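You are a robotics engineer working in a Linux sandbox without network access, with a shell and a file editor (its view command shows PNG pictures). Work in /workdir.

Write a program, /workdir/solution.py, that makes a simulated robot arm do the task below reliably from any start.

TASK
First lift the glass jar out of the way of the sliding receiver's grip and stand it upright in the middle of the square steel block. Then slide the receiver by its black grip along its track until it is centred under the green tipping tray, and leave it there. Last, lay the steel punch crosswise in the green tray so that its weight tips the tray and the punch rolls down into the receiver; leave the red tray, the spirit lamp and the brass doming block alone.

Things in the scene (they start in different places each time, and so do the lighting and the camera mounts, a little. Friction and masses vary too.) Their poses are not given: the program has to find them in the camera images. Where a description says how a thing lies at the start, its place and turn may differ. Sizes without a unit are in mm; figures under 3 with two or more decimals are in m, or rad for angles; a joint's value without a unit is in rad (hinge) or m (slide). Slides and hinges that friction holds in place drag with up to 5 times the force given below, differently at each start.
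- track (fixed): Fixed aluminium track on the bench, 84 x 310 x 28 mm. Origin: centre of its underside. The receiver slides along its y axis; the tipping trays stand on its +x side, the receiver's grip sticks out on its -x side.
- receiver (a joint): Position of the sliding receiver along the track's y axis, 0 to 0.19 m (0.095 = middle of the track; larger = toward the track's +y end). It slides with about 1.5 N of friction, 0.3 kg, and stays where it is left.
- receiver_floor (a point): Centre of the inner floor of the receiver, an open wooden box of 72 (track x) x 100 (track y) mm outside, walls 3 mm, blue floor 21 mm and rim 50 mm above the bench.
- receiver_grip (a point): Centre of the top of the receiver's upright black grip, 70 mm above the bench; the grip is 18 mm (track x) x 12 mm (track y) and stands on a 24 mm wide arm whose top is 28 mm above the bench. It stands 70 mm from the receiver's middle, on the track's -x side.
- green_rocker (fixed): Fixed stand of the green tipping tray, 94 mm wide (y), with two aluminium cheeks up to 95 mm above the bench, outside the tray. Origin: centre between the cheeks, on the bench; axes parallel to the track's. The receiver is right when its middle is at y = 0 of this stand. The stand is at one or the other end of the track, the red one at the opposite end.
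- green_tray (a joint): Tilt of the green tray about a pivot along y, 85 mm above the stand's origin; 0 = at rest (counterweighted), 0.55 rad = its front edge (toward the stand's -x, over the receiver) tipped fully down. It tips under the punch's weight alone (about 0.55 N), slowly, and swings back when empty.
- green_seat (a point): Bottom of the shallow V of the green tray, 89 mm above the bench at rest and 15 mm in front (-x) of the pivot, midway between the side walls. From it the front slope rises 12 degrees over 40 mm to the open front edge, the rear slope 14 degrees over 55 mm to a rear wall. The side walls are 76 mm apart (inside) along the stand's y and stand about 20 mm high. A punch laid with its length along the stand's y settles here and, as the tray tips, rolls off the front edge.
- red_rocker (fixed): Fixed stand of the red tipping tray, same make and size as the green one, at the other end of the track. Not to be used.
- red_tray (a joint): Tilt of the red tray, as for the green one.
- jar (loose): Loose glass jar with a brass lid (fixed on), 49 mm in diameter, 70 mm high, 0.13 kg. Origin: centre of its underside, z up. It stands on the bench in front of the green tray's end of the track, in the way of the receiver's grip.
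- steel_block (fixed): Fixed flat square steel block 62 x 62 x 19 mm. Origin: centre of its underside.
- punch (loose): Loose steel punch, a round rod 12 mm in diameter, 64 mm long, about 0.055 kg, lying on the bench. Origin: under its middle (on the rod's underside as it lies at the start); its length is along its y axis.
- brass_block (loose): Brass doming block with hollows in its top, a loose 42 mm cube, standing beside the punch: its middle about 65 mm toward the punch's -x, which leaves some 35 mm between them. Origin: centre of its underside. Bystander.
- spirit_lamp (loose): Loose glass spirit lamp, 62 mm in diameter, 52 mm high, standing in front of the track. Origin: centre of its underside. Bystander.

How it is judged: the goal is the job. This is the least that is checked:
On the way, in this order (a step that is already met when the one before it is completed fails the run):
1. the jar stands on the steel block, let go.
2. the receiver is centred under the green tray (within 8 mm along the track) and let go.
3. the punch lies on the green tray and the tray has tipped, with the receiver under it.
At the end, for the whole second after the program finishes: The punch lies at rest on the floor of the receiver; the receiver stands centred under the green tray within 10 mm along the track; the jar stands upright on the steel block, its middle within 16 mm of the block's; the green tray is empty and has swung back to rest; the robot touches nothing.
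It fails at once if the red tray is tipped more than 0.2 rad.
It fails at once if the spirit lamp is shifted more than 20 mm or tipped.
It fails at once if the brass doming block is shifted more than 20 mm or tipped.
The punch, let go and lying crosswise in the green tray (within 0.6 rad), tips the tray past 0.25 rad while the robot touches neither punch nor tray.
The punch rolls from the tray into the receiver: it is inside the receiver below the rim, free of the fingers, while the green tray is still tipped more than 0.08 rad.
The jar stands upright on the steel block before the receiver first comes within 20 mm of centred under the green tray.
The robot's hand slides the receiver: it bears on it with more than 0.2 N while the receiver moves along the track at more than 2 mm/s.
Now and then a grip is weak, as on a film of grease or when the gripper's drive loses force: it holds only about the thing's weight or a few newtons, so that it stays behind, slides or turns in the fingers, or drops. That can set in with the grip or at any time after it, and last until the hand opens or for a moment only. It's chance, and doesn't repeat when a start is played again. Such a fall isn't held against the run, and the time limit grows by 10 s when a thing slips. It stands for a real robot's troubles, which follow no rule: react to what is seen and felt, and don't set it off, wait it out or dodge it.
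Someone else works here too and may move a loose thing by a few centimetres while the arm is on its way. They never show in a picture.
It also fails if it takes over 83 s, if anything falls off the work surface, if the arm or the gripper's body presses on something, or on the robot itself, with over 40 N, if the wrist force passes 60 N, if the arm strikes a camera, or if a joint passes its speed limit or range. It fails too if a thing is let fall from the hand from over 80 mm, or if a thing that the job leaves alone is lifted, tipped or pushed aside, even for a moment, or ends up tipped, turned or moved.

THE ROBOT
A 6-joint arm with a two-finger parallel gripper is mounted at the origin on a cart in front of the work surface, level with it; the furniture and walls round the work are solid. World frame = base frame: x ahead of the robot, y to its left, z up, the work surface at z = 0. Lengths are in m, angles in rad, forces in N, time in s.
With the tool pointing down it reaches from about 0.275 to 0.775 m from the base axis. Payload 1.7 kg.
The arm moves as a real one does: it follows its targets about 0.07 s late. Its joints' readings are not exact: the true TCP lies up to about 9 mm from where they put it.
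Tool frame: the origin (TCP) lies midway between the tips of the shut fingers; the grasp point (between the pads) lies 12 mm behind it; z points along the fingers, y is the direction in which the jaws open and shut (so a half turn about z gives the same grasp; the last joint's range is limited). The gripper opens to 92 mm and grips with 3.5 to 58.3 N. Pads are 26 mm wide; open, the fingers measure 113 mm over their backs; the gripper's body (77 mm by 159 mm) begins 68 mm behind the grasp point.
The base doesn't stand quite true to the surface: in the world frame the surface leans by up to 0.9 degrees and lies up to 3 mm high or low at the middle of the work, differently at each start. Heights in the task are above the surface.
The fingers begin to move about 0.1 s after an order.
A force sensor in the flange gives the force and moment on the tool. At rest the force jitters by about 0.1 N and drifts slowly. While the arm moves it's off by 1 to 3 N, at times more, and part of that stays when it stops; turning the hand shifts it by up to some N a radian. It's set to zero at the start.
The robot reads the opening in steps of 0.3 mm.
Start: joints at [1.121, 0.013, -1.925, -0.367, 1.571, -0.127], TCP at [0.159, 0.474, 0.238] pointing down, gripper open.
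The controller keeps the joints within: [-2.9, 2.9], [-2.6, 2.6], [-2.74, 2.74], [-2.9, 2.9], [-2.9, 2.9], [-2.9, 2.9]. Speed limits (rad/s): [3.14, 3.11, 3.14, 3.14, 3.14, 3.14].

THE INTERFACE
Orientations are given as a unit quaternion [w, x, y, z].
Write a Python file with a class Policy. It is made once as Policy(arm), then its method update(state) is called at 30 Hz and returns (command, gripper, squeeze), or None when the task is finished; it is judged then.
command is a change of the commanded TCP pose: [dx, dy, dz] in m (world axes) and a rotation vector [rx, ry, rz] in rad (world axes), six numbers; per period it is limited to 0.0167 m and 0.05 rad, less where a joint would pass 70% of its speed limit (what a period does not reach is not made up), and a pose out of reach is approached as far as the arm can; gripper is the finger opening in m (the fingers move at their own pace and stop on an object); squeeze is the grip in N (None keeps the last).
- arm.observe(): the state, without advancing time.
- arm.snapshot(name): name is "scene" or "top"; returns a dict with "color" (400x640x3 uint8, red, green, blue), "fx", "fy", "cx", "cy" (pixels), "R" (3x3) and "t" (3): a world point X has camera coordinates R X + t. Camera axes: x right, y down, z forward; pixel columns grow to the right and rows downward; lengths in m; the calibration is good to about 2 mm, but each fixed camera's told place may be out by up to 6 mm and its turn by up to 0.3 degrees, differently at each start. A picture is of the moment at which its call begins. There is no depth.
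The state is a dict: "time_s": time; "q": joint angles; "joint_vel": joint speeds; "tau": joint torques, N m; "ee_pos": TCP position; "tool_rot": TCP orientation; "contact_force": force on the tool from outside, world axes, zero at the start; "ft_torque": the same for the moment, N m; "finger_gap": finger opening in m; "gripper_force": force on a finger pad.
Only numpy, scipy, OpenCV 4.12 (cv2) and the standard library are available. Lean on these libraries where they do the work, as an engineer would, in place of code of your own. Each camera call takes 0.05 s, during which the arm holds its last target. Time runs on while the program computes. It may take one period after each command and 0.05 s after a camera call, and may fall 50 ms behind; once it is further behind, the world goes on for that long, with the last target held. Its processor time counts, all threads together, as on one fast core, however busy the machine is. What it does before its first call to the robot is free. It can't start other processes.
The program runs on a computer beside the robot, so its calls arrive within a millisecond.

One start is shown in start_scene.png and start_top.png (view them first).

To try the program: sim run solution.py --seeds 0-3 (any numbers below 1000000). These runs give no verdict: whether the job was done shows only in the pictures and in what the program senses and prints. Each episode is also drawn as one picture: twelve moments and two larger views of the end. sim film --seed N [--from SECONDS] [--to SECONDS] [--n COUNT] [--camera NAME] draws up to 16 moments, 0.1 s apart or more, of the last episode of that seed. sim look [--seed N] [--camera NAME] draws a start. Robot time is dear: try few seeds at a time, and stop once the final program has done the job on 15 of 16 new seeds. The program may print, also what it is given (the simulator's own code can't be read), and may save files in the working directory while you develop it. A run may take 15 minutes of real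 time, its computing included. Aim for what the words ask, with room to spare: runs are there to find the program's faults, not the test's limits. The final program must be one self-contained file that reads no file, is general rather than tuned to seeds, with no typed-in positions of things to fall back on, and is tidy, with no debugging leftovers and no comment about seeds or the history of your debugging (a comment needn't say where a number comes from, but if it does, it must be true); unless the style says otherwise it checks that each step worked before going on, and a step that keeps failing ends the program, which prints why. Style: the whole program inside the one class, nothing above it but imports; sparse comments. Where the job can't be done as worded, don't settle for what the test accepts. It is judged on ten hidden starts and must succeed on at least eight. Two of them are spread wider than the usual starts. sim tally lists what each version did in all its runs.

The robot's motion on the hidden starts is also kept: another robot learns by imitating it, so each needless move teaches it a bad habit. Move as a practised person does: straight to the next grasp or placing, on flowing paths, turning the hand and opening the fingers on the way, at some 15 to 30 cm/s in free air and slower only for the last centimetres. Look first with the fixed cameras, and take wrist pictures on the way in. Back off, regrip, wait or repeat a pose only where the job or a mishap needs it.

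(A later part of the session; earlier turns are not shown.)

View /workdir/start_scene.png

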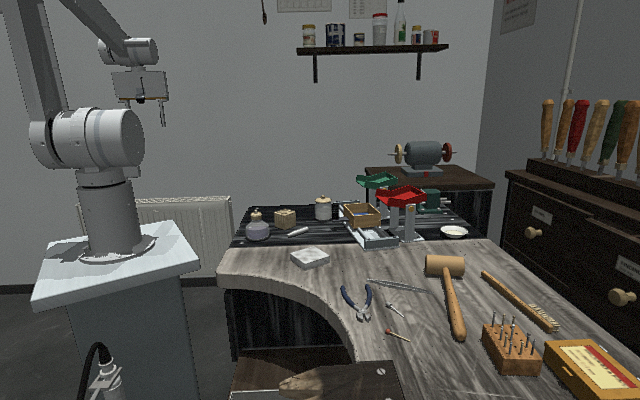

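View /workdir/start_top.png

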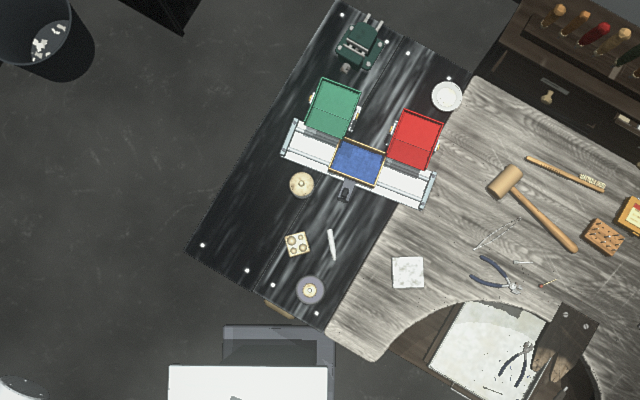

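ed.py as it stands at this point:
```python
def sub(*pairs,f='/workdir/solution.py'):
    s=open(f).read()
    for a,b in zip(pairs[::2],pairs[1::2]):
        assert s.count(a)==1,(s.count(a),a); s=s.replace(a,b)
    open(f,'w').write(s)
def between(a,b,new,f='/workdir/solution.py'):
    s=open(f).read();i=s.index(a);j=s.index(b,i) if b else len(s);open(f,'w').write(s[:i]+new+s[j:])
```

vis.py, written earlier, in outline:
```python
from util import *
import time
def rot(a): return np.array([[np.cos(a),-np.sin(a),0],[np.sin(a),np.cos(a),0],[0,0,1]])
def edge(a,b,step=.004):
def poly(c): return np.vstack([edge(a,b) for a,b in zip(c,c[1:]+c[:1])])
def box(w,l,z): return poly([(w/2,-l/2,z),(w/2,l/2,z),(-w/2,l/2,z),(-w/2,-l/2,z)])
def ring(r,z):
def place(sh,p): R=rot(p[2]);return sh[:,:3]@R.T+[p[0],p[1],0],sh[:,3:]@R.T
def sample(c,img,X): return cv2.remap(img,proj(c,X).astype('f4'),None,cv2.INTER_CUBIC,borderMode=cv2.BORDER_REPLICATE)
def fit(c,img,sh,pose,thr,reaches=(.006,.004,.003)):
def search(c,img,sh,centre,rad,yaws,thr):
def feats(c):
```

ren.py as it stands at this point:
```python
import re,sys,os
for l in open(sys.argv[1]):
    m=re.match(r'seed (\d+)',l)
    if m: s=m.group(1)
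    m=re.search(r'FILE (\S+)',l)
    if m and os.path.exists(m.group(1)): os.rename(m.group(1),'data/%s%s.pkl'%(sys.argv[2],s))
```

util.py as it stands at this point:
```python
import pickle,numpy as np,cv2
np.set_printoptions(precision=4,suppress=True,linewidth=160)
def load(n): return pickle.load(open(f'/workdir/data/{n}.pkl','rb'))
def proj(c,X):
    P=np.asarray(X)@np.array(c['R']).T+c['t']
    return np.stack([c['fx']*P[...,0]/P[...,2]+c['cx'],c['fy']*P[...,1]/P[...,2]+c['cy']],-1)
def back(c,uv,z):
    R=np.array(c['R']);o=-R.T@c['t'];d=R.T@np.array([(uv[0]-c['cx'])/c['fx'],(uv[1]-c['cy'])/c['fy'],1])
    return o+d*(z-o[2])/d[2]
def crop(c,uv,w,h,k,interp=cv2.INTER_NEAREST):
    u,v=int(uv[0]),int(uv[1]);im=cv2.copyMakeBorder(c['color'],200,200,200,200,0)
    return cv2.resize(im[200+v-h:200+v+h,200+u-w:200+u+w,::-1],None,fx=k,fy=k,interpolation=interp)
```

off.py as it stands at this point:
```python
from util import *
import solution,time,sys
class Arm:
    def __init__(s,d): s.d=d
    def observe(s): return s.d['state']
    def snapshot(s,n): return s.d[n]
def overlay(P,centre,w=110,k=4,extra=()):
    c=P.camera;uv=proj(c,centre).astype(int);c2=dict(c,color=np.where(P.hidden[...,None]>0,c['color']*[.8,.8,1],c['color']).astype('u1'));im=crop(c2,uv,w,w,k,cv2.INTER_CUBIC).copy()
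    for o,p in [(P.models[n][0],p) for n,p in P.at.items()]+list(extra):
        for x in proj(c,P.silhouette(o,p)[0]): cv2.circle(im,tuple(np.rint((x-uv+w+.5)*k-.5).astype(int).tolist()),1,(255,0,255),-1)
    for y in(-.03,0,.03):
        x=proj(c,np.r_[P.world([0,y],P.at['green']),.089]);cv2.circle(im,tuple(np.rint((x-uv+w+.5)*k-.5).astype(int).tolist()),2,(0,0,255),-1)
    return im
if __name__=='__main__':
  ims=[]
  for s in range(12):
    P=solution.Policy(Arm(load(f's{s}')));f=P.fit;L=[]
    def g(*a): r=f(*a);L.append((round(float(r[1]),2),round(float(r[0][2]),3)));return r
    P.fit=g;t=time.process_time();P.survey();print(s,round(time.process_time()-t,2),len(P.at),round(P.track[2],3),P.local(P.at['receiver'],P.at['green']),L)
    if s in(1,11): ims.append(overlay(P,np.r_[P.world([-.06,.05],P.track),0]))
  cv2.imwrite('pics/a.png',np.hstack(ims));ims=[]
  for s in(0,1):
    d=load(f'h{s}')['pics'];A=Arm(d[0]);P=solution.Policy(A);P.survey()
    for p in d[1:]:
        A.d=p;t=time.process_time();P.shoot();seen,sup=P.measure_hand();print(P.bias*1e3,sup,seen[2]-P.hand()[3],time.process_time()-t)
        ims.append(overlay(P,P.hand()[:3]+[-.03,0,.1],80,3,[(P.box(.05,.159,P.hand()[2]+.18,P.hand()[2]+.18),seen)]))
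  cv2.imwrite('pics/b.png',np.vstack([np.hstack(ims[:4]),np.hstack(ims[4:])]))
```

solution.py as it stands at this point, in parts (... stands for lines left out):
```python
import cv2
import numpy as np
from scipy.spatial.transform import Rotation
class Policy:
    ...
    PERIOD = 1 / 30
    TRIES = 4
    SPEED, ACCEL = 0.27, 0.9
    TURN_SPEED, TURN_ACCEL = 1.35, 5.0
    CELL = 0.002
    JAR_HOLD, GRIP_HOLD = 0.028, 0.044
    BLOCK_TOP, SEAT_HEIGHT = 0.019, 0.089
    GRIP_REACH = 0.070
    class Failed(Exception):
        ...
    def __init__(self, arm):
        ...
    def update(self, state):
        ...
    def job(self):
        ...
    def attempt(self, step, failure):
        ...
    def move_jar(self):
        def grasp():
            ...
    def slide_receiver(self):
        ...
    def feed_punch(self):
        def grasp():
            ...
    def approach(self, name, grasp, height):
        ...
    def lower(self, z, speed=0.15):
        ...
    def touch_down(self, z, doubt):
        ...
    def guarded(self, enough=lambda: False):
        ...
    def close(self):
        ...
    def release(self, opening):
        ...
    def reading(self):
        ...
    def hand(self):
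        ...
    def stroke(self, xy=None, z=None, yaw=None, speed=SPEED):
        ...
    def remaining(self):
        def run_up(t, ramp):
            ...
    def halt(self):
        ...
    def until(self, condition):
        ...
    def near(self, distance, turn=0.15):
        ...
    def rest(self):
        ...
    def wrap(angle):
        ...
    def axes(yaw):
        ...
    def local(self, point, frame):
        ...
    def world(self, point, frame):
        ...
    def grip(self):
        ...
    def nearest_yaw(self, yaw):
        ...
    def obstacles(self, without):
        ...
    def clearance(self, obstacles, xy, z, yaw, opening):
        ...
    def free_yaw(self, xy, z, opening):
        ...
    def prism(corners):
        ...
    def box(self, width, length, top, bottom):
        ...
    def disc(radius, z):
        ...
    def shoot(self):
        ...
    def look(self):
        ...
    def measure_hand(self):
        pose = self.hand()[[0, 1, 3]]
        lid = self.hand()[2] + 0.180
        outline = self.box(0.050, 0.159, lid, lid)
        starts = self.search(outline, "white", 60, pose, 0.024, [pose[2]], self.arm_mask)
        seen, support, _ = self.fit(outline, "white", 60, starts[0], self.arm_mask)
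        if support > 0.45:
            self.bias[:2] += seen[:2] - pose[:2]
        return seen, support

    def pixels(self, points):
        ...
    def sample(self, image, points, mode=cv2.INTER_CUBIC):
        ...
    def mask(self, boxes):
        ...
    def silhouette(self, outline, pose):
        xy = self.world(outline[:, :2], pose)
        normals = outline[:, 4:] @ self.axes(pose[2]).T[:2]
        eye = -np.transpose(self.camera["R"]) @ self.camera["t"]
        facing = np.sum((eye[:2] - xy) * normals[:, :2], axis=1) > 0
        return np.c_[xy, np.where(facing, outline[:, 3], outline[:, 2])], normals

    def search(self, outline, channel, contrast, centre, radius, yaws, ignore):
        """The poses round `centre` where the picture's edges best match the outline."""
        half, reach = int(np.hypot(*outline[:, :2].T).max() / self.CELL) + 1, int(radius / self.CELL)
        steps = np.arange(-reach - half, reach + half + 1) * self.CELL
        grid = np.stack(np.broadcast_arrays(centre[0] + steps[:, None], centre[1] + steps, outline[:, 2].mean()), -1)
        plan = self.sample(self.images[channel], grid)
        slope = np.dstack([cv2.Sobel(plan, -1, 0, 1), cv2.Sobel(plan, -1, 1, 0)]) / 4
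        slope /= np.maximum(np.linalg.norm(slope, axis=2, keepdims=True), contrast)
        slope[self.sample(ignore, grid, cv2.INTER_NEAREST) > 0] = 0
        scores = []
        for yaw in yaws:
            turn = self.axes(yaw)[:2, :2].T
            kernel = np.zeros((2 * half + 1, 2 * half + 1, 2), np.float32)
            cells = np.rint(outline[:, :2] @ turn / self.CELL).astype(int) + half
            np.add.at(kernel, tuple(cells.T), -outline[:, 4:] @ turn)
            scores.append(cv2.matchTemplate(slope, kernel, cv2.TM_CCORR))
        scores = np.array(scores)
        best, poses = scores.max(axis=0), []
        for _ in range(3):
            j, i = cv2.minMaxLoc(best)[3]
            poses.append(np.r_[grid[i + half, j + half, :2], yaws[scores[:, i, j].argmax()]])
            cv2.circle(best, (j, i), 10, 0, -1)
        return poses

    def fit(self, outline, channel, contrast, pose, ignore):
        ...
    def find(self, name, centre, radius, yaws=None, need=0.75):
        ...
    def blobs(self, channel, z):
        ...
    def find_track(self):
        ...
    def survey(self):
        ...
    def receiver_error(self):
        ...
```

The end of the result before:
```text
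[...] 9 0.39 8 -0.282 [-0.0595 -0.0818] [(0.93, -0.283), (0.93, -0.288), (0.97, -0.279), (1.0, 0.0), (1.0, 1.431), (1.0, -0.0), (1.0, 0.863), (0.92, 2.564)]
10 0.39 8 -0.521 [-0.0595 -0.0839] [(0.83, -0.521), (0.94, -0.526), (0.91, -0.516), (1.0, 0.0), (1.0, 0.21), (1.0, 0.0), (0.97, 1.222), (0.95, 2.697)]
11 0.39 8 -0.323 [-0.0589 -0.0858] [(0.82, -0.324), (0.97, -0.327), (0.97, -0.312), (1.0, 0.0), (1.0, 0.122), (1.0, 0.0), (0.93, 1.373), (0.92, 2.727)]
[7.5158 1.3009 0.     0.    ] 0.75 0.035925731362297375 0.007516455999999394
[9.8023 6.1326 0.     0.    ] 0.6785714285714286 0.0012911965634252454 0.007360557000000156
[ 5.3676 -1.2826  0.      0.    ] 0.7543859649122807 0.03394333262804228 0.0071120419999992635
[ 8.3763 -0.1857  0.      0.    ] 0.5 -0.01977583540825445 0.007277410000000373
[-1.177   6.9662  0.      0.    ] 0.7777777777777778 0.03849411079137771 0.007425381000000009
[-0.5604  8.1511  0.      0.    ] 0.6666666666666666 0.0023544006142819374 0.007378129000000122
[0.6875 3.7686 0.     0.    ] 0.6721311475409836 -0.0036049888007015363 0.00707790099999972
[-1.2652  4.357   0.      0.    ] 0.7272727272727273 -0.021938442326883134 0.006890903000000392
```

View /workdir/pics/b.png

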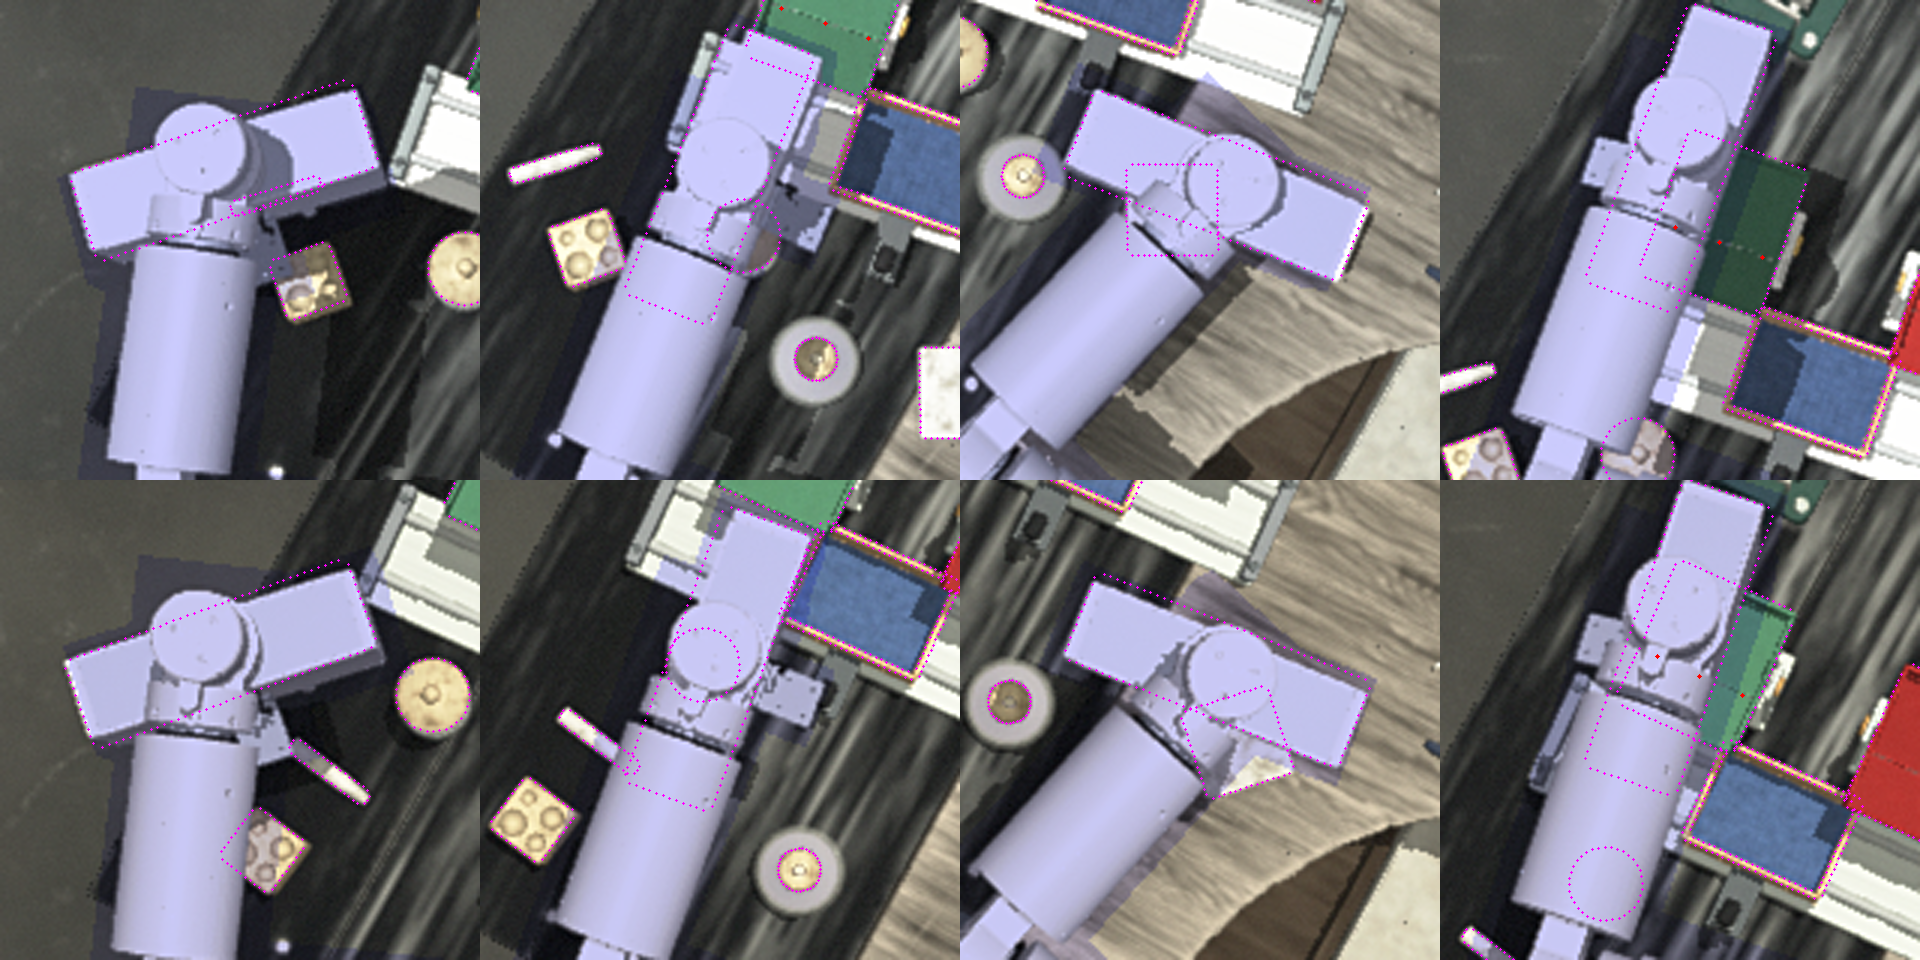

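```bash
cd /workdir; python3 - <<'E'
from ed import *
sub('''            turn = self.axes(yaw)[:2, :2].T
''','''            points, normals = self.silhouette(outline, np.r_[centre[:2], yaw])
            rays = points - self.eye
            flat = self.eye[:2] + rays[:, :2] * (z - self.eye[2]) / rays[:, 2:] - centre[:2]
''','''            cells = np.rint(outline[:, :2] @ turn / self.CELL).astype(int) + half
            np.add.at(kernel, tuple(cells.T), -outline[:, 4:] @ turn)
''','''            np.add.at(kernel, tuple(np.rint(flat / self.CELL).astype(int).T + half), -normals[:, :2])
''','''.max() / self.CELL) + 1, int(radius / self.CELL)
''','''.max() / self.CELL) + 4, int(radius / self.CELL)
        z = outline[:, 2].mean()
''','centre[1] + steps, outline[:, 2].mean())','centre[1] + steps, z)',
'''        eye = -np.transpose(self.camera["R"]) @ self.camera["t"]
''','','np.sum((eye[:2]','np.sum((self.eye[:2]',
'''        r, g, b =''','''        self.eye = -np.transpose(self.camera["R"]) @ self.camera["t"]
        r, g, b =''','box(0.050, 0.159, lid','box(0.044, 0.158, lid')
sub('P.box(.05,.159','P.box(.044,.158',f='off.py')
E
OMP_NUM_THREADS=1 python3 off.py; python3 - <<'E'
from off import *
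import vis
for s in(0,1):
    d=load(f'h{s}')['pics'];A=Arm(d[0]);P=solution.Policy(A);P.survey()
    for p in d[1:]:
        A.d=p;P.shoot();seen,sup=P.measure_hand();sh=vis.box(.044,.158,P.hand()[2]+.18)
        r=vis.fit(P.camera,P.images['white'],sh,seen,20)[3]
        c=vis.fit(P.camera,P.images['white'],vis.ring(.023,P.hand()[2]+.264),seen,20)
        print([round(np.nanmedian(r[sh[:,3:5]@n>.9])*1e3,1) for n in([1,0],[-1,0],[0,1],[0,-1])],(c[0]-seen)[:2]*1e3,c[1],c[2]*1e3)
E
```

```text
0 0.44 8 -0.342 [-0.0597 -0.0875] [(0.81, -0.339), (0.98, -0.342), (0.94, -0.342), (1.0, -0.0), (0.98, 0.001), (1.0, -0.0), (0.95, 0.343), (0.95, 0.294)]
1 0.43 8 -0.446 [-0.0594 -0.0797] [(0.85, -0.449), (0.94, -0.451), (0.97, -0.442), (1.0, -0.0), (1.0, 0.292), (1.0, 0.0), (1.0, 0.912), (0.92, 2.484)]
2 0.48 8 -0.314 [-0.0599 -0.0763] [(0.77, -0.311), (0.92, -0.324), (0.97, -0.31), (1.0, 0.0), (1.0, -0.048), (1.0, -0.0), (0.97, 1.058), (0.92, 2.817)]
3 0.56 8 -0.297 [-0.0587 -0.0962] [(0.82, -0.301), (0.92, -0.303), (0.99, -0.291), (1.0, -0.0), (1.0, 0.21), (1.0, 0.0), (1.0, 0.207), (0.97, 1.637)]
4 0.49 8 -0.543 [-0.0595 -0.0829] [(0.79, -0.541), (0.99, -0.54), (0.95, -0.547), (1.0, -0.0), (1.0, 0.264), (1.0, 0.0), (1.0, 1.425), (0.92, 1.551)]
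5 0.58 8 -0.486 [-0.0588 -0.093 ] [(0.9, -0.483), (0.95, -0.496), (0.91, -0.474), (1.0, 0.0), (1.0, 1.429), (1.0, 0.0), (0.95, 1.435), (0.95, 0.091)]
6 0.6 8 -0.469 [-0.0594 -0.0751] [(0.89, -0.469), (1.0, -0.478), (0.97, -0.468), (1.0, 0.0), (1.0, 1.438), (1.0, 0.0), (1.0, 0.981), (0.95, 2.695)]
7 0.61 8 -0.486 [-0.0589 -0.074 ] [(0.94, -0.483), (1.0, -0.49), (0.98, -0.482), (1.0, -0.0), (1.0, 0.293), (1.0, 0.0), (1.0, 0.749), (0.89, 2.354)]
8 0.5 8 -0.292 [-0.0593 -0.0653] [(0.89, -0.292), (0.89, -0.305), (1.0, -0.292), (1.0, -0.0), (0.98, -0.032), (1.0, 0.0), (1.0, 1.166), (0.92, 2.604)]
9 0.54 8 -0.282 [-0.0595 -0.0818] [(0.93, -0.283), (0.93, -0.287), (0.97, -0.279), (1.0, 0.0), (1.0, 1.43), (1.0, -0.0), (1.0, 0.866), (0.92, 2.566)]
10 0.52 8 -0.521 [-0.0595 -0.0839] [(0.83, -0.521), (0.93, -0.527), (0.93, -0.515), (1.0, 0.0), (1.0, 0.213), (1.0, 0.0), (0.97, 1.222), (0.92, 2.695)]
11 0.44 8 -0.323 [-0.0588 -0.0859] [(0.82, -0.324), (0.97, -0.327), (0.97, -0.311), (1.0, 0.0), (1.0, 0.122), (1.0, 0.0), (0.93, 1.371), (0.95, 2.725)]
[7.2578 1.4536 0.     0.    ] 1.0 -0.007408039714332126 0.01051368699999955
[ 7.6648 -0.7344  0.      0.    ] 0.7777777777777778 -0.004775517896278281 0.009963603000000099
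[ 5.3315 -1.3076  0.      0.    ] 1.0 -0.007968339884557696 0.010716401000000708
[ 8.4146 -0.2111  0.      0.    ] 1.0 -0.016487837076494927 0.009632725999999536
[-1.2967  6.9855  0.      0.    ] 1.0 -0.004516997756796148 0.010173809999999506
[-0.9983  5.9367  0.      0.    ] 0.8620689655172413 -0.0058904254387788235 0.011433268999999413
[-1.9779  4.8888  0.      0.    ] 1.0 -0.005231223812235064 0.011203846999999989
[-0.3572  6.0587  0.      0.    ] 1.0 -0.010700025948288339 0.010705737000000326
[np.float64(0.5), np.float64(0.3), np.float64(1.2), np.float64(1.5)] [-0.8617 -0.0433] 0.8333333333333334 -0.6767065651593157
[np.float64(0.7), np.float64(0.5), np.float64(nan), np.float64(0.7)] [-2.8528  1.7714] 0.5555555555555556 -0.5596680054499911
[np.float64(0.5), np.float64(0.5), np.float64(1.5), np.float64(1.5)] [-0.9036  0.4572] 0.8055555555555556 -0.573725161316447
[np.float64(0.9), np.float64(1.0), np.float64(0.9), np.float64(nan)] [-2.6023  0.7353] 0.6388888888888888 -0.29849518999764657
[np.float64(0.3), np.float64(0.3), np.float64(0.8), np.float64(1.0)] [-0.8763 -0.5432] 0.9166666666666666 -0.7051430464202865
[np.float64(0.4), np.float64(0.3), np.float64(nan), np.float64(0.3)] [-2.1457  1.1192] 0.6944444444444444 -0.838217836160317
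[np.float64(0.2), np.float64(0.0), np.float64(0.8), np.float64(0.7)] [0.1895 0.6341] 0.8055555555555556 -1.008851675717465
[np.float64(0.5), np.float64(0.3), np.float64(0.4), np.float64(nan)] [-2.4808  0.707 ] 0.7222222222222222 -1.0200058684049718
<stdin>:9: RuntimeWarning: All-NaN slice encountered
```

```bash
cd /workdir; python3 - <<'E'
from ed import *
sub('box(0.044, 0.158, lid','box(0.045, 0.160, lid')
sub('P.box(.044,.158','P.box(.045,.160',f='off.py')
E
cat > tail.txt <<'E'

import pickle, time
Base = Policy
class Policy(Base):
    def __init__(s, arm):
        s.log=[]; s.pics=[]; np.set_printoptions(precision=1,suppress=True); super().__init__(arm)
    def where(s):
        g=s.script; n=[]
        while g is not None: n.append(g.gi_code.co_name); g=g.gi_yieldfrom
        return '/'.join(n[2:])
    def shoot(s,*a):
        super().shoot(*a); s.pics.append(dict(state=s.state,top=s.camera,at={k:v.copy() for k,v in s.at.items()},bias=s.bias.copy()))
        if SCENE: s.pics[-1]['scene']=s.arm.snapshot('scene')
    def measure_hand(s):
        r=super().measure_hand()
        if V: print('%.2f'%s.state['time_s'],'hand',s.hand()*1e3,'bias',s.bias*1e3, r and round(r[1],2))
        return r
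    def find(s,name,*a,**k):
        old=s.at.get(name); r=super().find(name,*a,**k)
        if old is not None and (V or (name in('jar','punch','lamp','brass') and np.hypot(*(s.at[name]-old)[:2])>.005)): print('%.2f'%s.state['time_s'],' find',name,r,(s.at[name]-old)*1e3)
        return r
    def update(s,st):
        try: r=super().update(st)
        except Exception:
            import traceback; print(traceback.format_exc()); r=None
        s.log.append(dict(st,sent=s.sent.copy(),bias=s.bias.copy(),w=s.where(),o=s.opening))
        if r is None:
            end=dict(state=st,top=s.arm.snapshot('top'),scene=s.arm.snapshot('scene'),at=s.at,bias=s.bias)
            f='/workdir/data/r_%d.pkl'%(abs(s.pics[0]['top']['t'][0])*1e9%1e6)
            pickle.dump(dict(pics=s.pics+[end],log=s.log),open(f,'wb')); print('FILE',f)
        return r
E
cat > go.sh <<'E'
cd /workdir; (cat solution.py; echo "V=${2:-0}; SCENE=${3:-0}"; cat tail.txt $4) > dbg.py; sim run dbg.py --seeds $1 | tee r.log | grep -v -e FILE; cat r.log >> all.log; python3 ren.py r.log r
E
cat > lg.py <<'E'
from util import *
import sys
np.set_printoptions(precision=1)
for l in load('r'+sys.argv[1])['log'][::int(sys.argv[4]) if len(sys.argv)>4 else 1]:
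    if float(sys.argv[2])<=l['time_s']<=float(sys.argv[3]): print('%.2f'%l['time_s'],l['ee_pos']*1e3,(l['ee_pos']-l['sent'][:3])*1e3,'F',l['contact_force'],'g %.1f %.1f'%(l['finger_gap']*1e3,l['gripper_force']),l['w'])
E
bash go.sh 0-1 1 1
```

```text
seed 0: stopped at 11.79 s: the force at the wrist passed 60 N (11.79 s, 0.32 s of it while the program computed)
  peaks (forces smoothed over 0.04 s; joint_speed as a share of its limit): {'wrist_N': 65.83, 'joint_speed': 0.57}
  printed:
    2.65 hand [415.9   6.5 130.5  -5.2] bias [5.9 1.7 0.  0. ] 0.98
    2.65  find jar True [ 0.1 -0.2  0. ]
    3.18 hand [ 468.7 -102.9  106.1 -289.4] bias [6.5 0.4 0.  0. ] 0.98
    3.18  find jar False [0. 0. 0.]
    4.05 hand [ 479.8 -121.4   27.7 -340.2] bias [ 7.6 -0.2  0.   0. ] 0.83
    8.02 hand [ 462.1 -213.3   42.1 -339.6] bias [ 7.6 -1.8  0.   0. ] 0.83
    8.22  find jar True [-104.5 -152.7   -0. ]
    8.22  find receiver True [-0.3  0.2  8.3]
    9.02 hand [ 491.2 -129.6   44.5 -339.5] bias [ 7.2 -0.   0.   0. ] 0.92
    9.02  find receiver True [25.2 84.4 -9.2]
    9.78 hand [ 493.  -125.1  105.1 -387.8] bias [4.7 1.1 0.  0. ] 0.9
    9.78  find punch True [ 0.1 -0.   6.4]
    10.45 hand [  530.1   -10.3    95.  -1140.4] bias [6.5 1.5 0.  0. ] 1.0
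    10.45  find punch False [0. 0. 0.]
seed 1: stopped at 12.82 s: the force at the wrist passed 60 N (12.82 s, 0.34 s of it while the program computed)
  peaks (forces smoothed over 0.04 s; joint_speed as a share of its limit): {'wrist_N': 63.72, 'joint_speed': 0.4}
  printed:
    2.61 hand [ 421.4   40.1  132.9 -303.4] bias [-2.3  7.4  0.   0. ] 1.0
    2.61  find jar True [-0.   0.1 -0. ]
    3.17 hand [ 491.1  -78.1  105.9 -690.4] bias [-1.6  6.6  0.   0. ] 0.98
    3.17  find jar False [0. 0. 0.]
    4.04 hand [ 500.6  -92.9   27.7 -744.4] bias [-0.5  6.4  0.   0. ] 1.0
    8.57 hand [ 477.7 -174.    42.5 -445.1] bias [-0.4  5.3  0.   0. ] 0.93
    8.78  find jar True [-166.4 -217.3    0. ]
    8.78  find receiver True [-0.1  0.1 -5. ]
    9.51 hand [ 510.9 -104.2   43.7 -448.6] bias [-0.   7.1  0.   0. ] 1.0
    9.51  find receiver True [28.  70.7  2.5]
    9.78 hand [ 511.7 -102.    43.7 -451.1] bias [-0.2  7.2  0.   0. ] 1.0
    9.78  find receiver True [ 0.9  2.1 -3.3]
    11.38 hand [464.2 -34.7  92.6 677.8] bias [-1.1  7.   0.   0. ] 0.98
    11.38  find punch False [0. 0. 0.]
seed 0 drawn, picture: /workdir/pics/film_16_0.png
seed 1 drawn, picture: /workdir/pics/film_16_1.png
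2 run
```

```bash
cd /workdir; python3 - <<'E'
from ed import *
sub('''        if r is None:
''','''        if V>1 and ('touch' in s.where() or abs(st['contact_force'][2])>4): print('%.2f'%st['time_s'],st['ee_pos']*1e3,(st['ee_pos']-s.sent[:3])*1e3,st['contact_force'],'%.1f %.1f'%(st['finger_gap']*1e3,st['gripper_force']),s.where())
        if r is None:
''',f='tail.txt')
E
bash go.sh 0 2 0
```

View /workdir/pics/film_16_1.png

```text
seed 0: stopped at 11.64 s: the force at the wrist passed 60 N (11.64 s, 0.47 s of it while the program computed)
  peaks (forces smoothed over 0.04 s; joint_speed as a share of its limit): {'wrist_N': 64.96, 'joint_speed': 0.59}
  printed:
    2.75 hand [415.9   6.5 130.5  -5.2] bias [5.9 1.7 0.  0. ] 0.98
    2.75  find jar True [-0.  -0.2  0. ]
    3.23 hand [ 468.5 -103.2  106.  -289.9] bias [6.6 0.4 0.  0. ] 0.98
    3.23  find jar False [0. 0. 0.]
    4.05 hand [ 479.4 -121.8   27.7 -341.2] bias [ 7.7 -0.2  0.   0. ] 0.83
    5.40 [ 391.9 -236.6  113.4] [13.5 20.2  0.4] [  7.4 -11.5  -2.7] 47.7 25.0 move_jar/touch_down/guarded
    5.43 [ 386.9 -243.8  113.4] [11.9 17.9  1.4] [  7.9 -12.3  -1.8] 47.7 25.0 move_jar/touch_down/guarded
    5.47 [ 382.2 -250.5  113.4] [ 9.8 14.9  3.7] [  7.1 -12.2  -1.2] 47.7 25.0 move_jar/touch_down/guarded
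    5.50 [ 378.2 -256.7  113.4] [ 7.5 11.2  7.6] [  6.6 -12.9  -2.4] 47.7 25.0 move_jar/touch_down/guarded
    5.53 [ 375.1 -262.1  113.7] [ 5.4  7.2 12.8] [  7.3 -12.9  -1.2] 47.7 25.0 move_jar/touch_down/guarded
    5.57 [ 373.2 -266.6  113.3] [ 3.9  3.2 18.1] [  6.9 -13.4   0.2] 47.7 25.0 move_jar/touch_down/guarded
    5.60 [ 372.2 -269.9  111.5] [ 2.9 -0.1 21.9] [  7.1 -12.8   0.6] 47.7 25.0 move_jar/touch_down/guarded
    5.63 [ 371.7 -272.   107.9] [ 2.4 -2.1 24. ] [  7.  -12.6   0.6] 47.7 25.0 move_jar/touch_down/guarded
    5.67 [ 371.3 -272.7  102.6] [ 2.  -2.8 24.4] [  8.8 -12.7   0.8] 47.7 25.0 move_jar/touch_down/guarded
    5.70 [ 370.9 -272.5   96.2] [ 1.7 -2.7 23.7] [  8.  -12.4  -0.4] 47.7 25.0 move_jar/touch_down/guarded
    5.73 [ 370.4 -272.    89.4] [ 1.2 -2.2 22.5] [  8.4 -12.6   0.3] 47.7 25.0 move_jar/touch_down/guarded
    5.77 [ 369.9 -271.6   82.6] [ 0.7 -1.7 21. ] [  8.1 -12.5  -1.3] 47.7 25.0 move_jar/touch_down/guarded
    5.80 [ 369.6 -271.2   76.2] [ 0.3 -1.4 18.7] [  7.9 -12.   -1.4] 47.7 25.0 move_jar/touch_down/guarded
    5.83 [ 369.4 -271.    70.1] [ 0.1 -1.2 15.4] [  8.4 -12.3  -1.8] 47.7 25.0 move_jar/touch_down/guarded
    5.87 [ 369.2 -270.8   64.5] [-0.1 -0.9 11.6] [  8.3 -12.7  -1.2] 47.7 25.0 move_jar/touch_down/lower/guarded
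    5.90 [ 368.8 -270.5   59.6] [-0.5 -0.6  7.9] [  7.6 -13.1  -1.3] 47.7 25.0 move_jar/touch_down/lower/guarded
    5.93 [ 368.4 -270.1   55.7] [-0.9 -0.2  5. ] [  8.5 -11.5  -2.1] 47.7 25.0 move_jar/touch_down/lower/guarded
    5.97 [ 368.1 -269.8   53. ] [-1.1  0.1  3.4] [  8.1 -12.2  -1.4] 47.7 25.0 move_jar/touch_down/lower/guarded
    6.00 [ 368.2 -269.9   51.6] [-1.1  0.   3. ] [  8.5 -11.4  -1.7] 47.7 25.0 move_jar/touch_down/lower/guarded
    6.03 [ 368.5 -270.2   51.1] [-0.8 -0.3  3.5] [  8.1 -11.7  -1.5] 47.7 25.0 move_jar/touch_down/lower/guarded
    6.07 [ 368.9 -270.6   51. ] [-0.4 -0.7  4.3] [  8.1 -11.6  -0.9] 47.7 25.0 move_jar/touch_down/lower/guarded
    6.10 [ 369.3 -270.9   50.8] [ 0.  -1.   5.1] [  8.  -11.2  -1. ] 47.7 25.0 move_jar/touch_down/lower/guarded
    6.13 [ 369.5 -271.2   50.4] [ 0.3 -1.3  5.7] [  7.6 -12.1  -1.1] 47.7 25.0 move_jar/touch_down/lower/guarded
    6.17 [ 369.7 -271.3   49.6] [ 0.4 -1.4  6. ] [  7.7 -11.9  -0.6] 47.7 25.0 move_jar/touch_down/lower/guarded
    6.20 [ 369.7 -271.4   48.6] [ 0.5 -1.5  5.9] [  8.3 -12.1  -0.7] 47.7 25.0 move_jar/touch_down/lower/guarded
    6.23 [ 369.7 -271.3   47.4] [ 0.4 -1.5  5.7] [  7.7 -12.4  -0.9] 47.7 25.0 move_jar/touch_down/lower/guarded
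    6.27 [ 369.6 -271.3   46.1] [ 0.4 -1.4  0. ] [  6.7 -12.1   4.4] 47.7 25.0 move_jar/release/until
    6.30 [ 370.3 -271.9   45.9] [ 1.  -2.  -0.2] [  5.7 -10.2  21.5] 47.7 25.1 move_jar/release/until
    6.33 [ 370.4 -272.    46. ] [ 1.1 -2.1 -0.1] [  8.7 -12.   12. ] 47.7 25.0 move_jar/release/until
    6.37 [ 369.9 -271.6   46.1] [ 0.7 -1.7 -0. ] [  8.6 -12.8   4.2] 47.7 25.0 move_jar/release/until
    8.03 hand [ 462.  -213.3   42.1 -339.8] bias [ 7.7 -1.8  0.   0. ] 0.81
    8.22  find jar True [-103.8 -152.8    0. ]
    8.22  find receiver True [-0.2  0.2  5.3]
    8.22 [ 455.  -212.    43.7] [ 0.1  1.  -0.3] [ 12.2 -15.2 -10.2] 12.1 25.0 slide_receiver/rest/until
    8.25 [ 455.  -212.    43.7] [-0.3 -0.  -0.3] [ 13.5 -15.9 -10. ] 12.1 25.0 slide_receiver/rest/until
    8.28 [ 455.  -212.    43.7] [-1.2 -2.4 -0.3] [ 13.4 -15.8 -10.5] 12.1 25.0 slide_receiver/rest/until
    8.32 [ 455.  -212.    43.7] [-2.5 -6.1 -0.3] [ 13.9 -15.9 -10.3] 12.1 25.0 slide_receiver/rest/until
    8.35 [ 455.2 -211.6   43.7] [ -4.  -10.2  -0.3] [ 11.9 -18.2  -7.8] 12.1 25.0 slide_receiver/rest/until
    8.38 [ 455.7 -210.    43.7] [ -5.1 -13.4  -0.3] [  8.2 -16.9  -5.3] 12.1 25.0 slide_receiver/rest/until
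    8.42 [ 456.7 -207.2   43.7] [ -5.8 -15.2  -0.3] [  7.8 -17.2  -4.5] 12.1 25.0 slide_receiver/rest/until
    8.48 [ 459.8 -198.5   43.8] [ -6.1 -15.9  -0.2] [  8.4 -16.8  -4.4] 12.1 25.0 slide_receiver/rest/until
    8.52 [ 461.5 -193.4   43.8] [ -6.  -15.6  -0.2] [  8.4 -16.6  -5.7] 12.1 25.0 slide_receiver/rest/until
    8.55 [ 463.3 -188.2   43.9] [ -5.8 -15.1  -0.1] [  8.6 -16.3  -5.7] 12.1 25.0 slide_receiver/rest/until
    8.58 [ 465.2 -183.    43.9] [ -5.7 -14.6  -0.1] [  8.  -15.7  -5.5] 12.1 25.0 slide_receiver/rest/until
    8.62 [ 466.9 -177.9   43.9] [ -5.6 -14.3  -0.1] [  6.7 -16.6  -4.1] 12.1 25.0 slide_receiver/rest/until
    8.78 [ 475.5 -153.5   44.1] [ -5.4 -13.4   0.1] [ 11.3 -16.6  -5. ] 12.1 25.0 slide_receiver/rest/until
    8.82 [ 477.1 -148.7   44.2] [ -5.3 -12.8   0.2] [ 18.5 -19.1 -13.7] 12.1 25.0 slide_receiver/rest/until
    8.85 [ 478.8 -144.    44.3] [ -4.7 -11.1   0.3] [ 24.4 -21.1 -23. ] 12.1 25.0 slide_receiver/rest/until
    8.88 [ 480.4 -139.5   44.4] [-3.7 -8.2  0.4] [ 31.3 -23.1 -35.1] 12.1 25.0 slide_receiver/rest/until
    8.92 [ 481.7 -135.5   44.5] [-2.5 -4.6  0.5] [ 36.4 -24.7 -40.3] 12.1 25.0 slide_receiver/rest/until
    8.95 [ 482.8 -132.3   44.5] [-1.4 -1.5  0.5] [ 34.7 -24.1 -39.3] 12.1 25.0 slide_receiver/rest/until
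    8.98 [ 483.5 -130.4   44.5] [-0.7  0.4  0.5] [ 32.2 -22.8 -34.9] 12.1 25.0 slide_receiver/look
    9.02 hand [ 491.1 -129.6   44.5 -339.4] bias [ 7.2 -0.1  0.   0. ] 0.85
    9.02  find receiver True [25.1 84.5 -6.1]
    9.02 [ 483.8 -129.5   44.5] [-0.4  1.3  0.5] [ 31.8 -22.8 -34.7] 12.1 25.0 slide_receiver/release/until
    9.10 [ 483.9 -129.4   44.5] [-0.3  1.4  0.5] [ 32.  -23.1 -35.4] 12.1 25.0 slide_receiver/release/until
    9.13 [ 483.9 -129.4   44.5] [-0.3  1.4  0.5] [ 32.  -23.3 -35.4] 12.1 25.0 slide_receiver/release/until
    9.17 [ 483.9 -129.4   44.5] [-0.3  1.4  0.5] [ 32.  -23.4 -35.3] 12.1 25.0 slide_receiver/release/until
    9.73 hand [ 492.9 -125.1  105.2 -387.8] bias [4.6 1.2 0.  0. ] 0.9
    9.73  find punch True [ 0.  -0.1 -0.7]
    10.35 hand [  530.1   -10.3    95.6 -1147.4] bias [6.3 1.5 0.  0. ] 1.0
    10.35  find punch False [0. 0. 0.]
    10.35 [523.9 -11.8  95.6] [ -4.  -16.9   5.6] [  3.4 -19.9  -0.6] 38.1 0.0 feed_punch/touch_down/guarded
    10.43 [528.    1.   94.7] [ 0.3 -5.5  5.8] [  3.4 -18.7  -0.6] 38.1 0.0 feed_punch/touch_down/guarded
    10.47 [528.7   3.5  94.4] [ 1.5 -3.5  7.8] [  3.6 -18.6   0.2] 38.1 0.0 feed_punch/touch_down/guarded
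    10.50 [528.9   5.8  93.7] [ 1.8 -1.4 11.1] [  2.8 -19.1   1. ] 38.1 0.0 feed_punch/touch_down/guarded
    10.53 [528.9   7.3  92.7] [ 1.8  0.1 15.1] [  2.2 -19.1  -0.3] 38.1 0.0 feed_punch/touch_down/guarded
    10.57 [529.6   8.   91.6] [ 2.5  0.8 19.6] [  2.1 -19.5   0.8] 38.1 0.0 feed_punch/touch_down/guarded
    10.60 [530.6   8.   89.5] [ 3.5  0.8 23.1] [  2.8 -19.4   1.8] 38.1 0.0 feed_punch/touch_down/guarded
    10.63 [531.3   7.9  85.8] [ 4.2  0.8 25. ] [  3.1 -20.1   1.5] 38.1 0.0 feed_punch/touch_down/guarded
    10.67 [531.4   7.9  80.5] [ 4.3  0.7 25.4] [  3.1 -19.5   1.9] 38.1 0.0 feed_punch/touch_down/guarded
    10.70 [531.1   7.9  74.1] [ 3.9  0.8 24.7] [  3.2 -19.5   1.5] 38.1 0.0 feed_punch/touch_down/guarded
    10.73 [530.5   8.   67.4] [ 3.4  0.8 23.7] [  2.4 -19.7  -0.4] 38.1 0.0 feed_punch/touch_down/guarded
    10.77 [529.9   8.1  60.7] [ 2.8  0.9 22.7] [  1.7 -19.5   0.3] 38.1 0.0 feed_punch/touch_down/guarded
    10.80 [529.6   8.1  54.4] [ 2.4  0.9 22. ] [  1.7 -19.9  -0.1] 38.1 0.0 feed_punch/touch_down/guarded
    10.83 [529.4   8.1  48.3] [ 2.3  0.9 21.5] [  2.  -19.5  -0.3] 38.1 0.0 feed_punch/touch_down/guarded
    10.87 [529.4   8.1  42.4] [ 2.3  0.9 20.8] [  1.6 -19.8  -0. ] 38.1 0.0 feed_punch/touch_down/guarded
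    10.90 [529.4   8.1  36.8] [ 2.3  0.9 19. ] [  3.1 -19.4  -0. ] 38.1 0.0 feed_punch/touch_down/guarded
    10.93 [529.2   8.1  31.1] [ 2.1  1.  15.8] [  2.7 -19.9  -0.7] 38.1 0.0 feed_punch/touch_down/guarded
    10.97 [528.7   8.2  25.5] [ 1.6  1.  11.8] [  2.7 -19.1  -0.4] 38.1 0.0 feed_punch/touch_down/lower/guarded
    11.00 [528.    8.3  20.6] [0.8 1.1 8.1] [  2.6 -19.2  -1.4] 38.1 0.0 feed_punch/touch_down/lower/guarded
    11.03 [527.2   8.3  16.8] [0.  1.2 5.3] [  2.2 -19.6  -0.8] 38.1 0.0 feed_punch/touch_down/lower/guarded
    11.07 [526.7   8.4  14.3] [-0.5  1.2  3.8] [  2.2 -19.1  -1.2] 38.1 0.0 feed_punch/touch_down/lower/guarded
    11.10 [526.5   8.4  12.9] [-0.6  1.2  3.4] [  2.  -20.   -0.8] 38.1 0.0 feed_punch/touch_down/lower/guarded
    11.13 [526.7   8.4  12.2] [-0.4  1.2  3.7] [  2.1 -19.9  -0.3] 38.1 0.0 feed_punch/touch_down/lower/guarded
    11.17 [527.    8.4  11.8] [-0.1  1.2  4.3] [  1.5 -19.3  -0.2] 38.1 0.0 feed_punch/touch_down/lower/guarded
    11.20 [527.3   8.3  11.5] [0.2 1.2 5. ] [  2.  -19.1  -0.2] 38.1 0.0 feed_punch/touch_down/lower/guarded
    11.23 [527.6   8.3  10.9] [0.5 1.1 5.4] [  2.1 -18.9   0. ] 38.1 0.0 feed_punch/touch_down/lower/guarded
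    11.27 [527.9   8.3  10.1] [0.7 1.1 5.6] [  1.7 -19.2   0.3] 38.1 0.0 feed_punch/touch_down/lower/guarded
    11.30 [528.    8.3   9.1] [0.8 1.1 5.6] [  1.9 -19.4   0.4] 38.1 0.0 feed_punch/touch_down/lower/guarded
    11.33 [527.9   8.3   7.9] [0.8 1.1 5.4] [  1.8 -19.4  -0.1] 38.1 0.0 feed_punch/touch_down/lower/guarded
    11.37 [527.8   8.3   6.5] [0.7 1.1 5. ] [  1.8 -19.4   0.4] 38.1 0.0 feed_punch/touch_down/lower/guarded
    11.40 [527.7   8.3   5.2] [0.5 1.1 4.7] [  2.2 -19.4   0.3] 38.1 0.0 feed_punch/touch_down/lower/guarded
    11.43 [527.5   8.3   3.8] [0.4 1.1 4.3] [  2.5 -18.9  -0.4] 38.1 0.0 feed_punch/touch_down/lower/guarded
    11.47 [527.4   8.3   2.6] [0.3 1.2 4.1] [  1.9 -19.3  -0.6] 38.1 0.0 feed_punch/touch_down/lower/guarded
    11.50 [527.3   8.3   1.3] [0.2 1.2 3.8] [  2.1 -19.1  -0.6] 38.1 0.0 feed_punch/touch_down/lower/guarded
    11.53 [527.2   8.3   0.2] [0.1 1.2 3.7] [  2.1 -19.3   0.7] 38.1 0.0 feed_punch/touch_down/lower/guarded
    11.57 [527.2   8.3  -0.9] [0.1 1.2 3.6] [  2.3 -19.   -0.1] 38.1 0.0 feed_punch/touch_down/lower/guarded
    11.60 [527.4   8.3  -1.6] [ 0.3  1.2 -0.2] [-27.1 -17.1  39.1] 38.1 18.8 feed_punch/close
    11.63 [527.7   8.4  -1.7] [ 0.6  1.2 -0.9] [-53.3 -10.8  73.5] 38.6 36.4 feed_punch/close
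seed 0 drawn, picture: /workdir/pics/film_17_0.png
1 run
```

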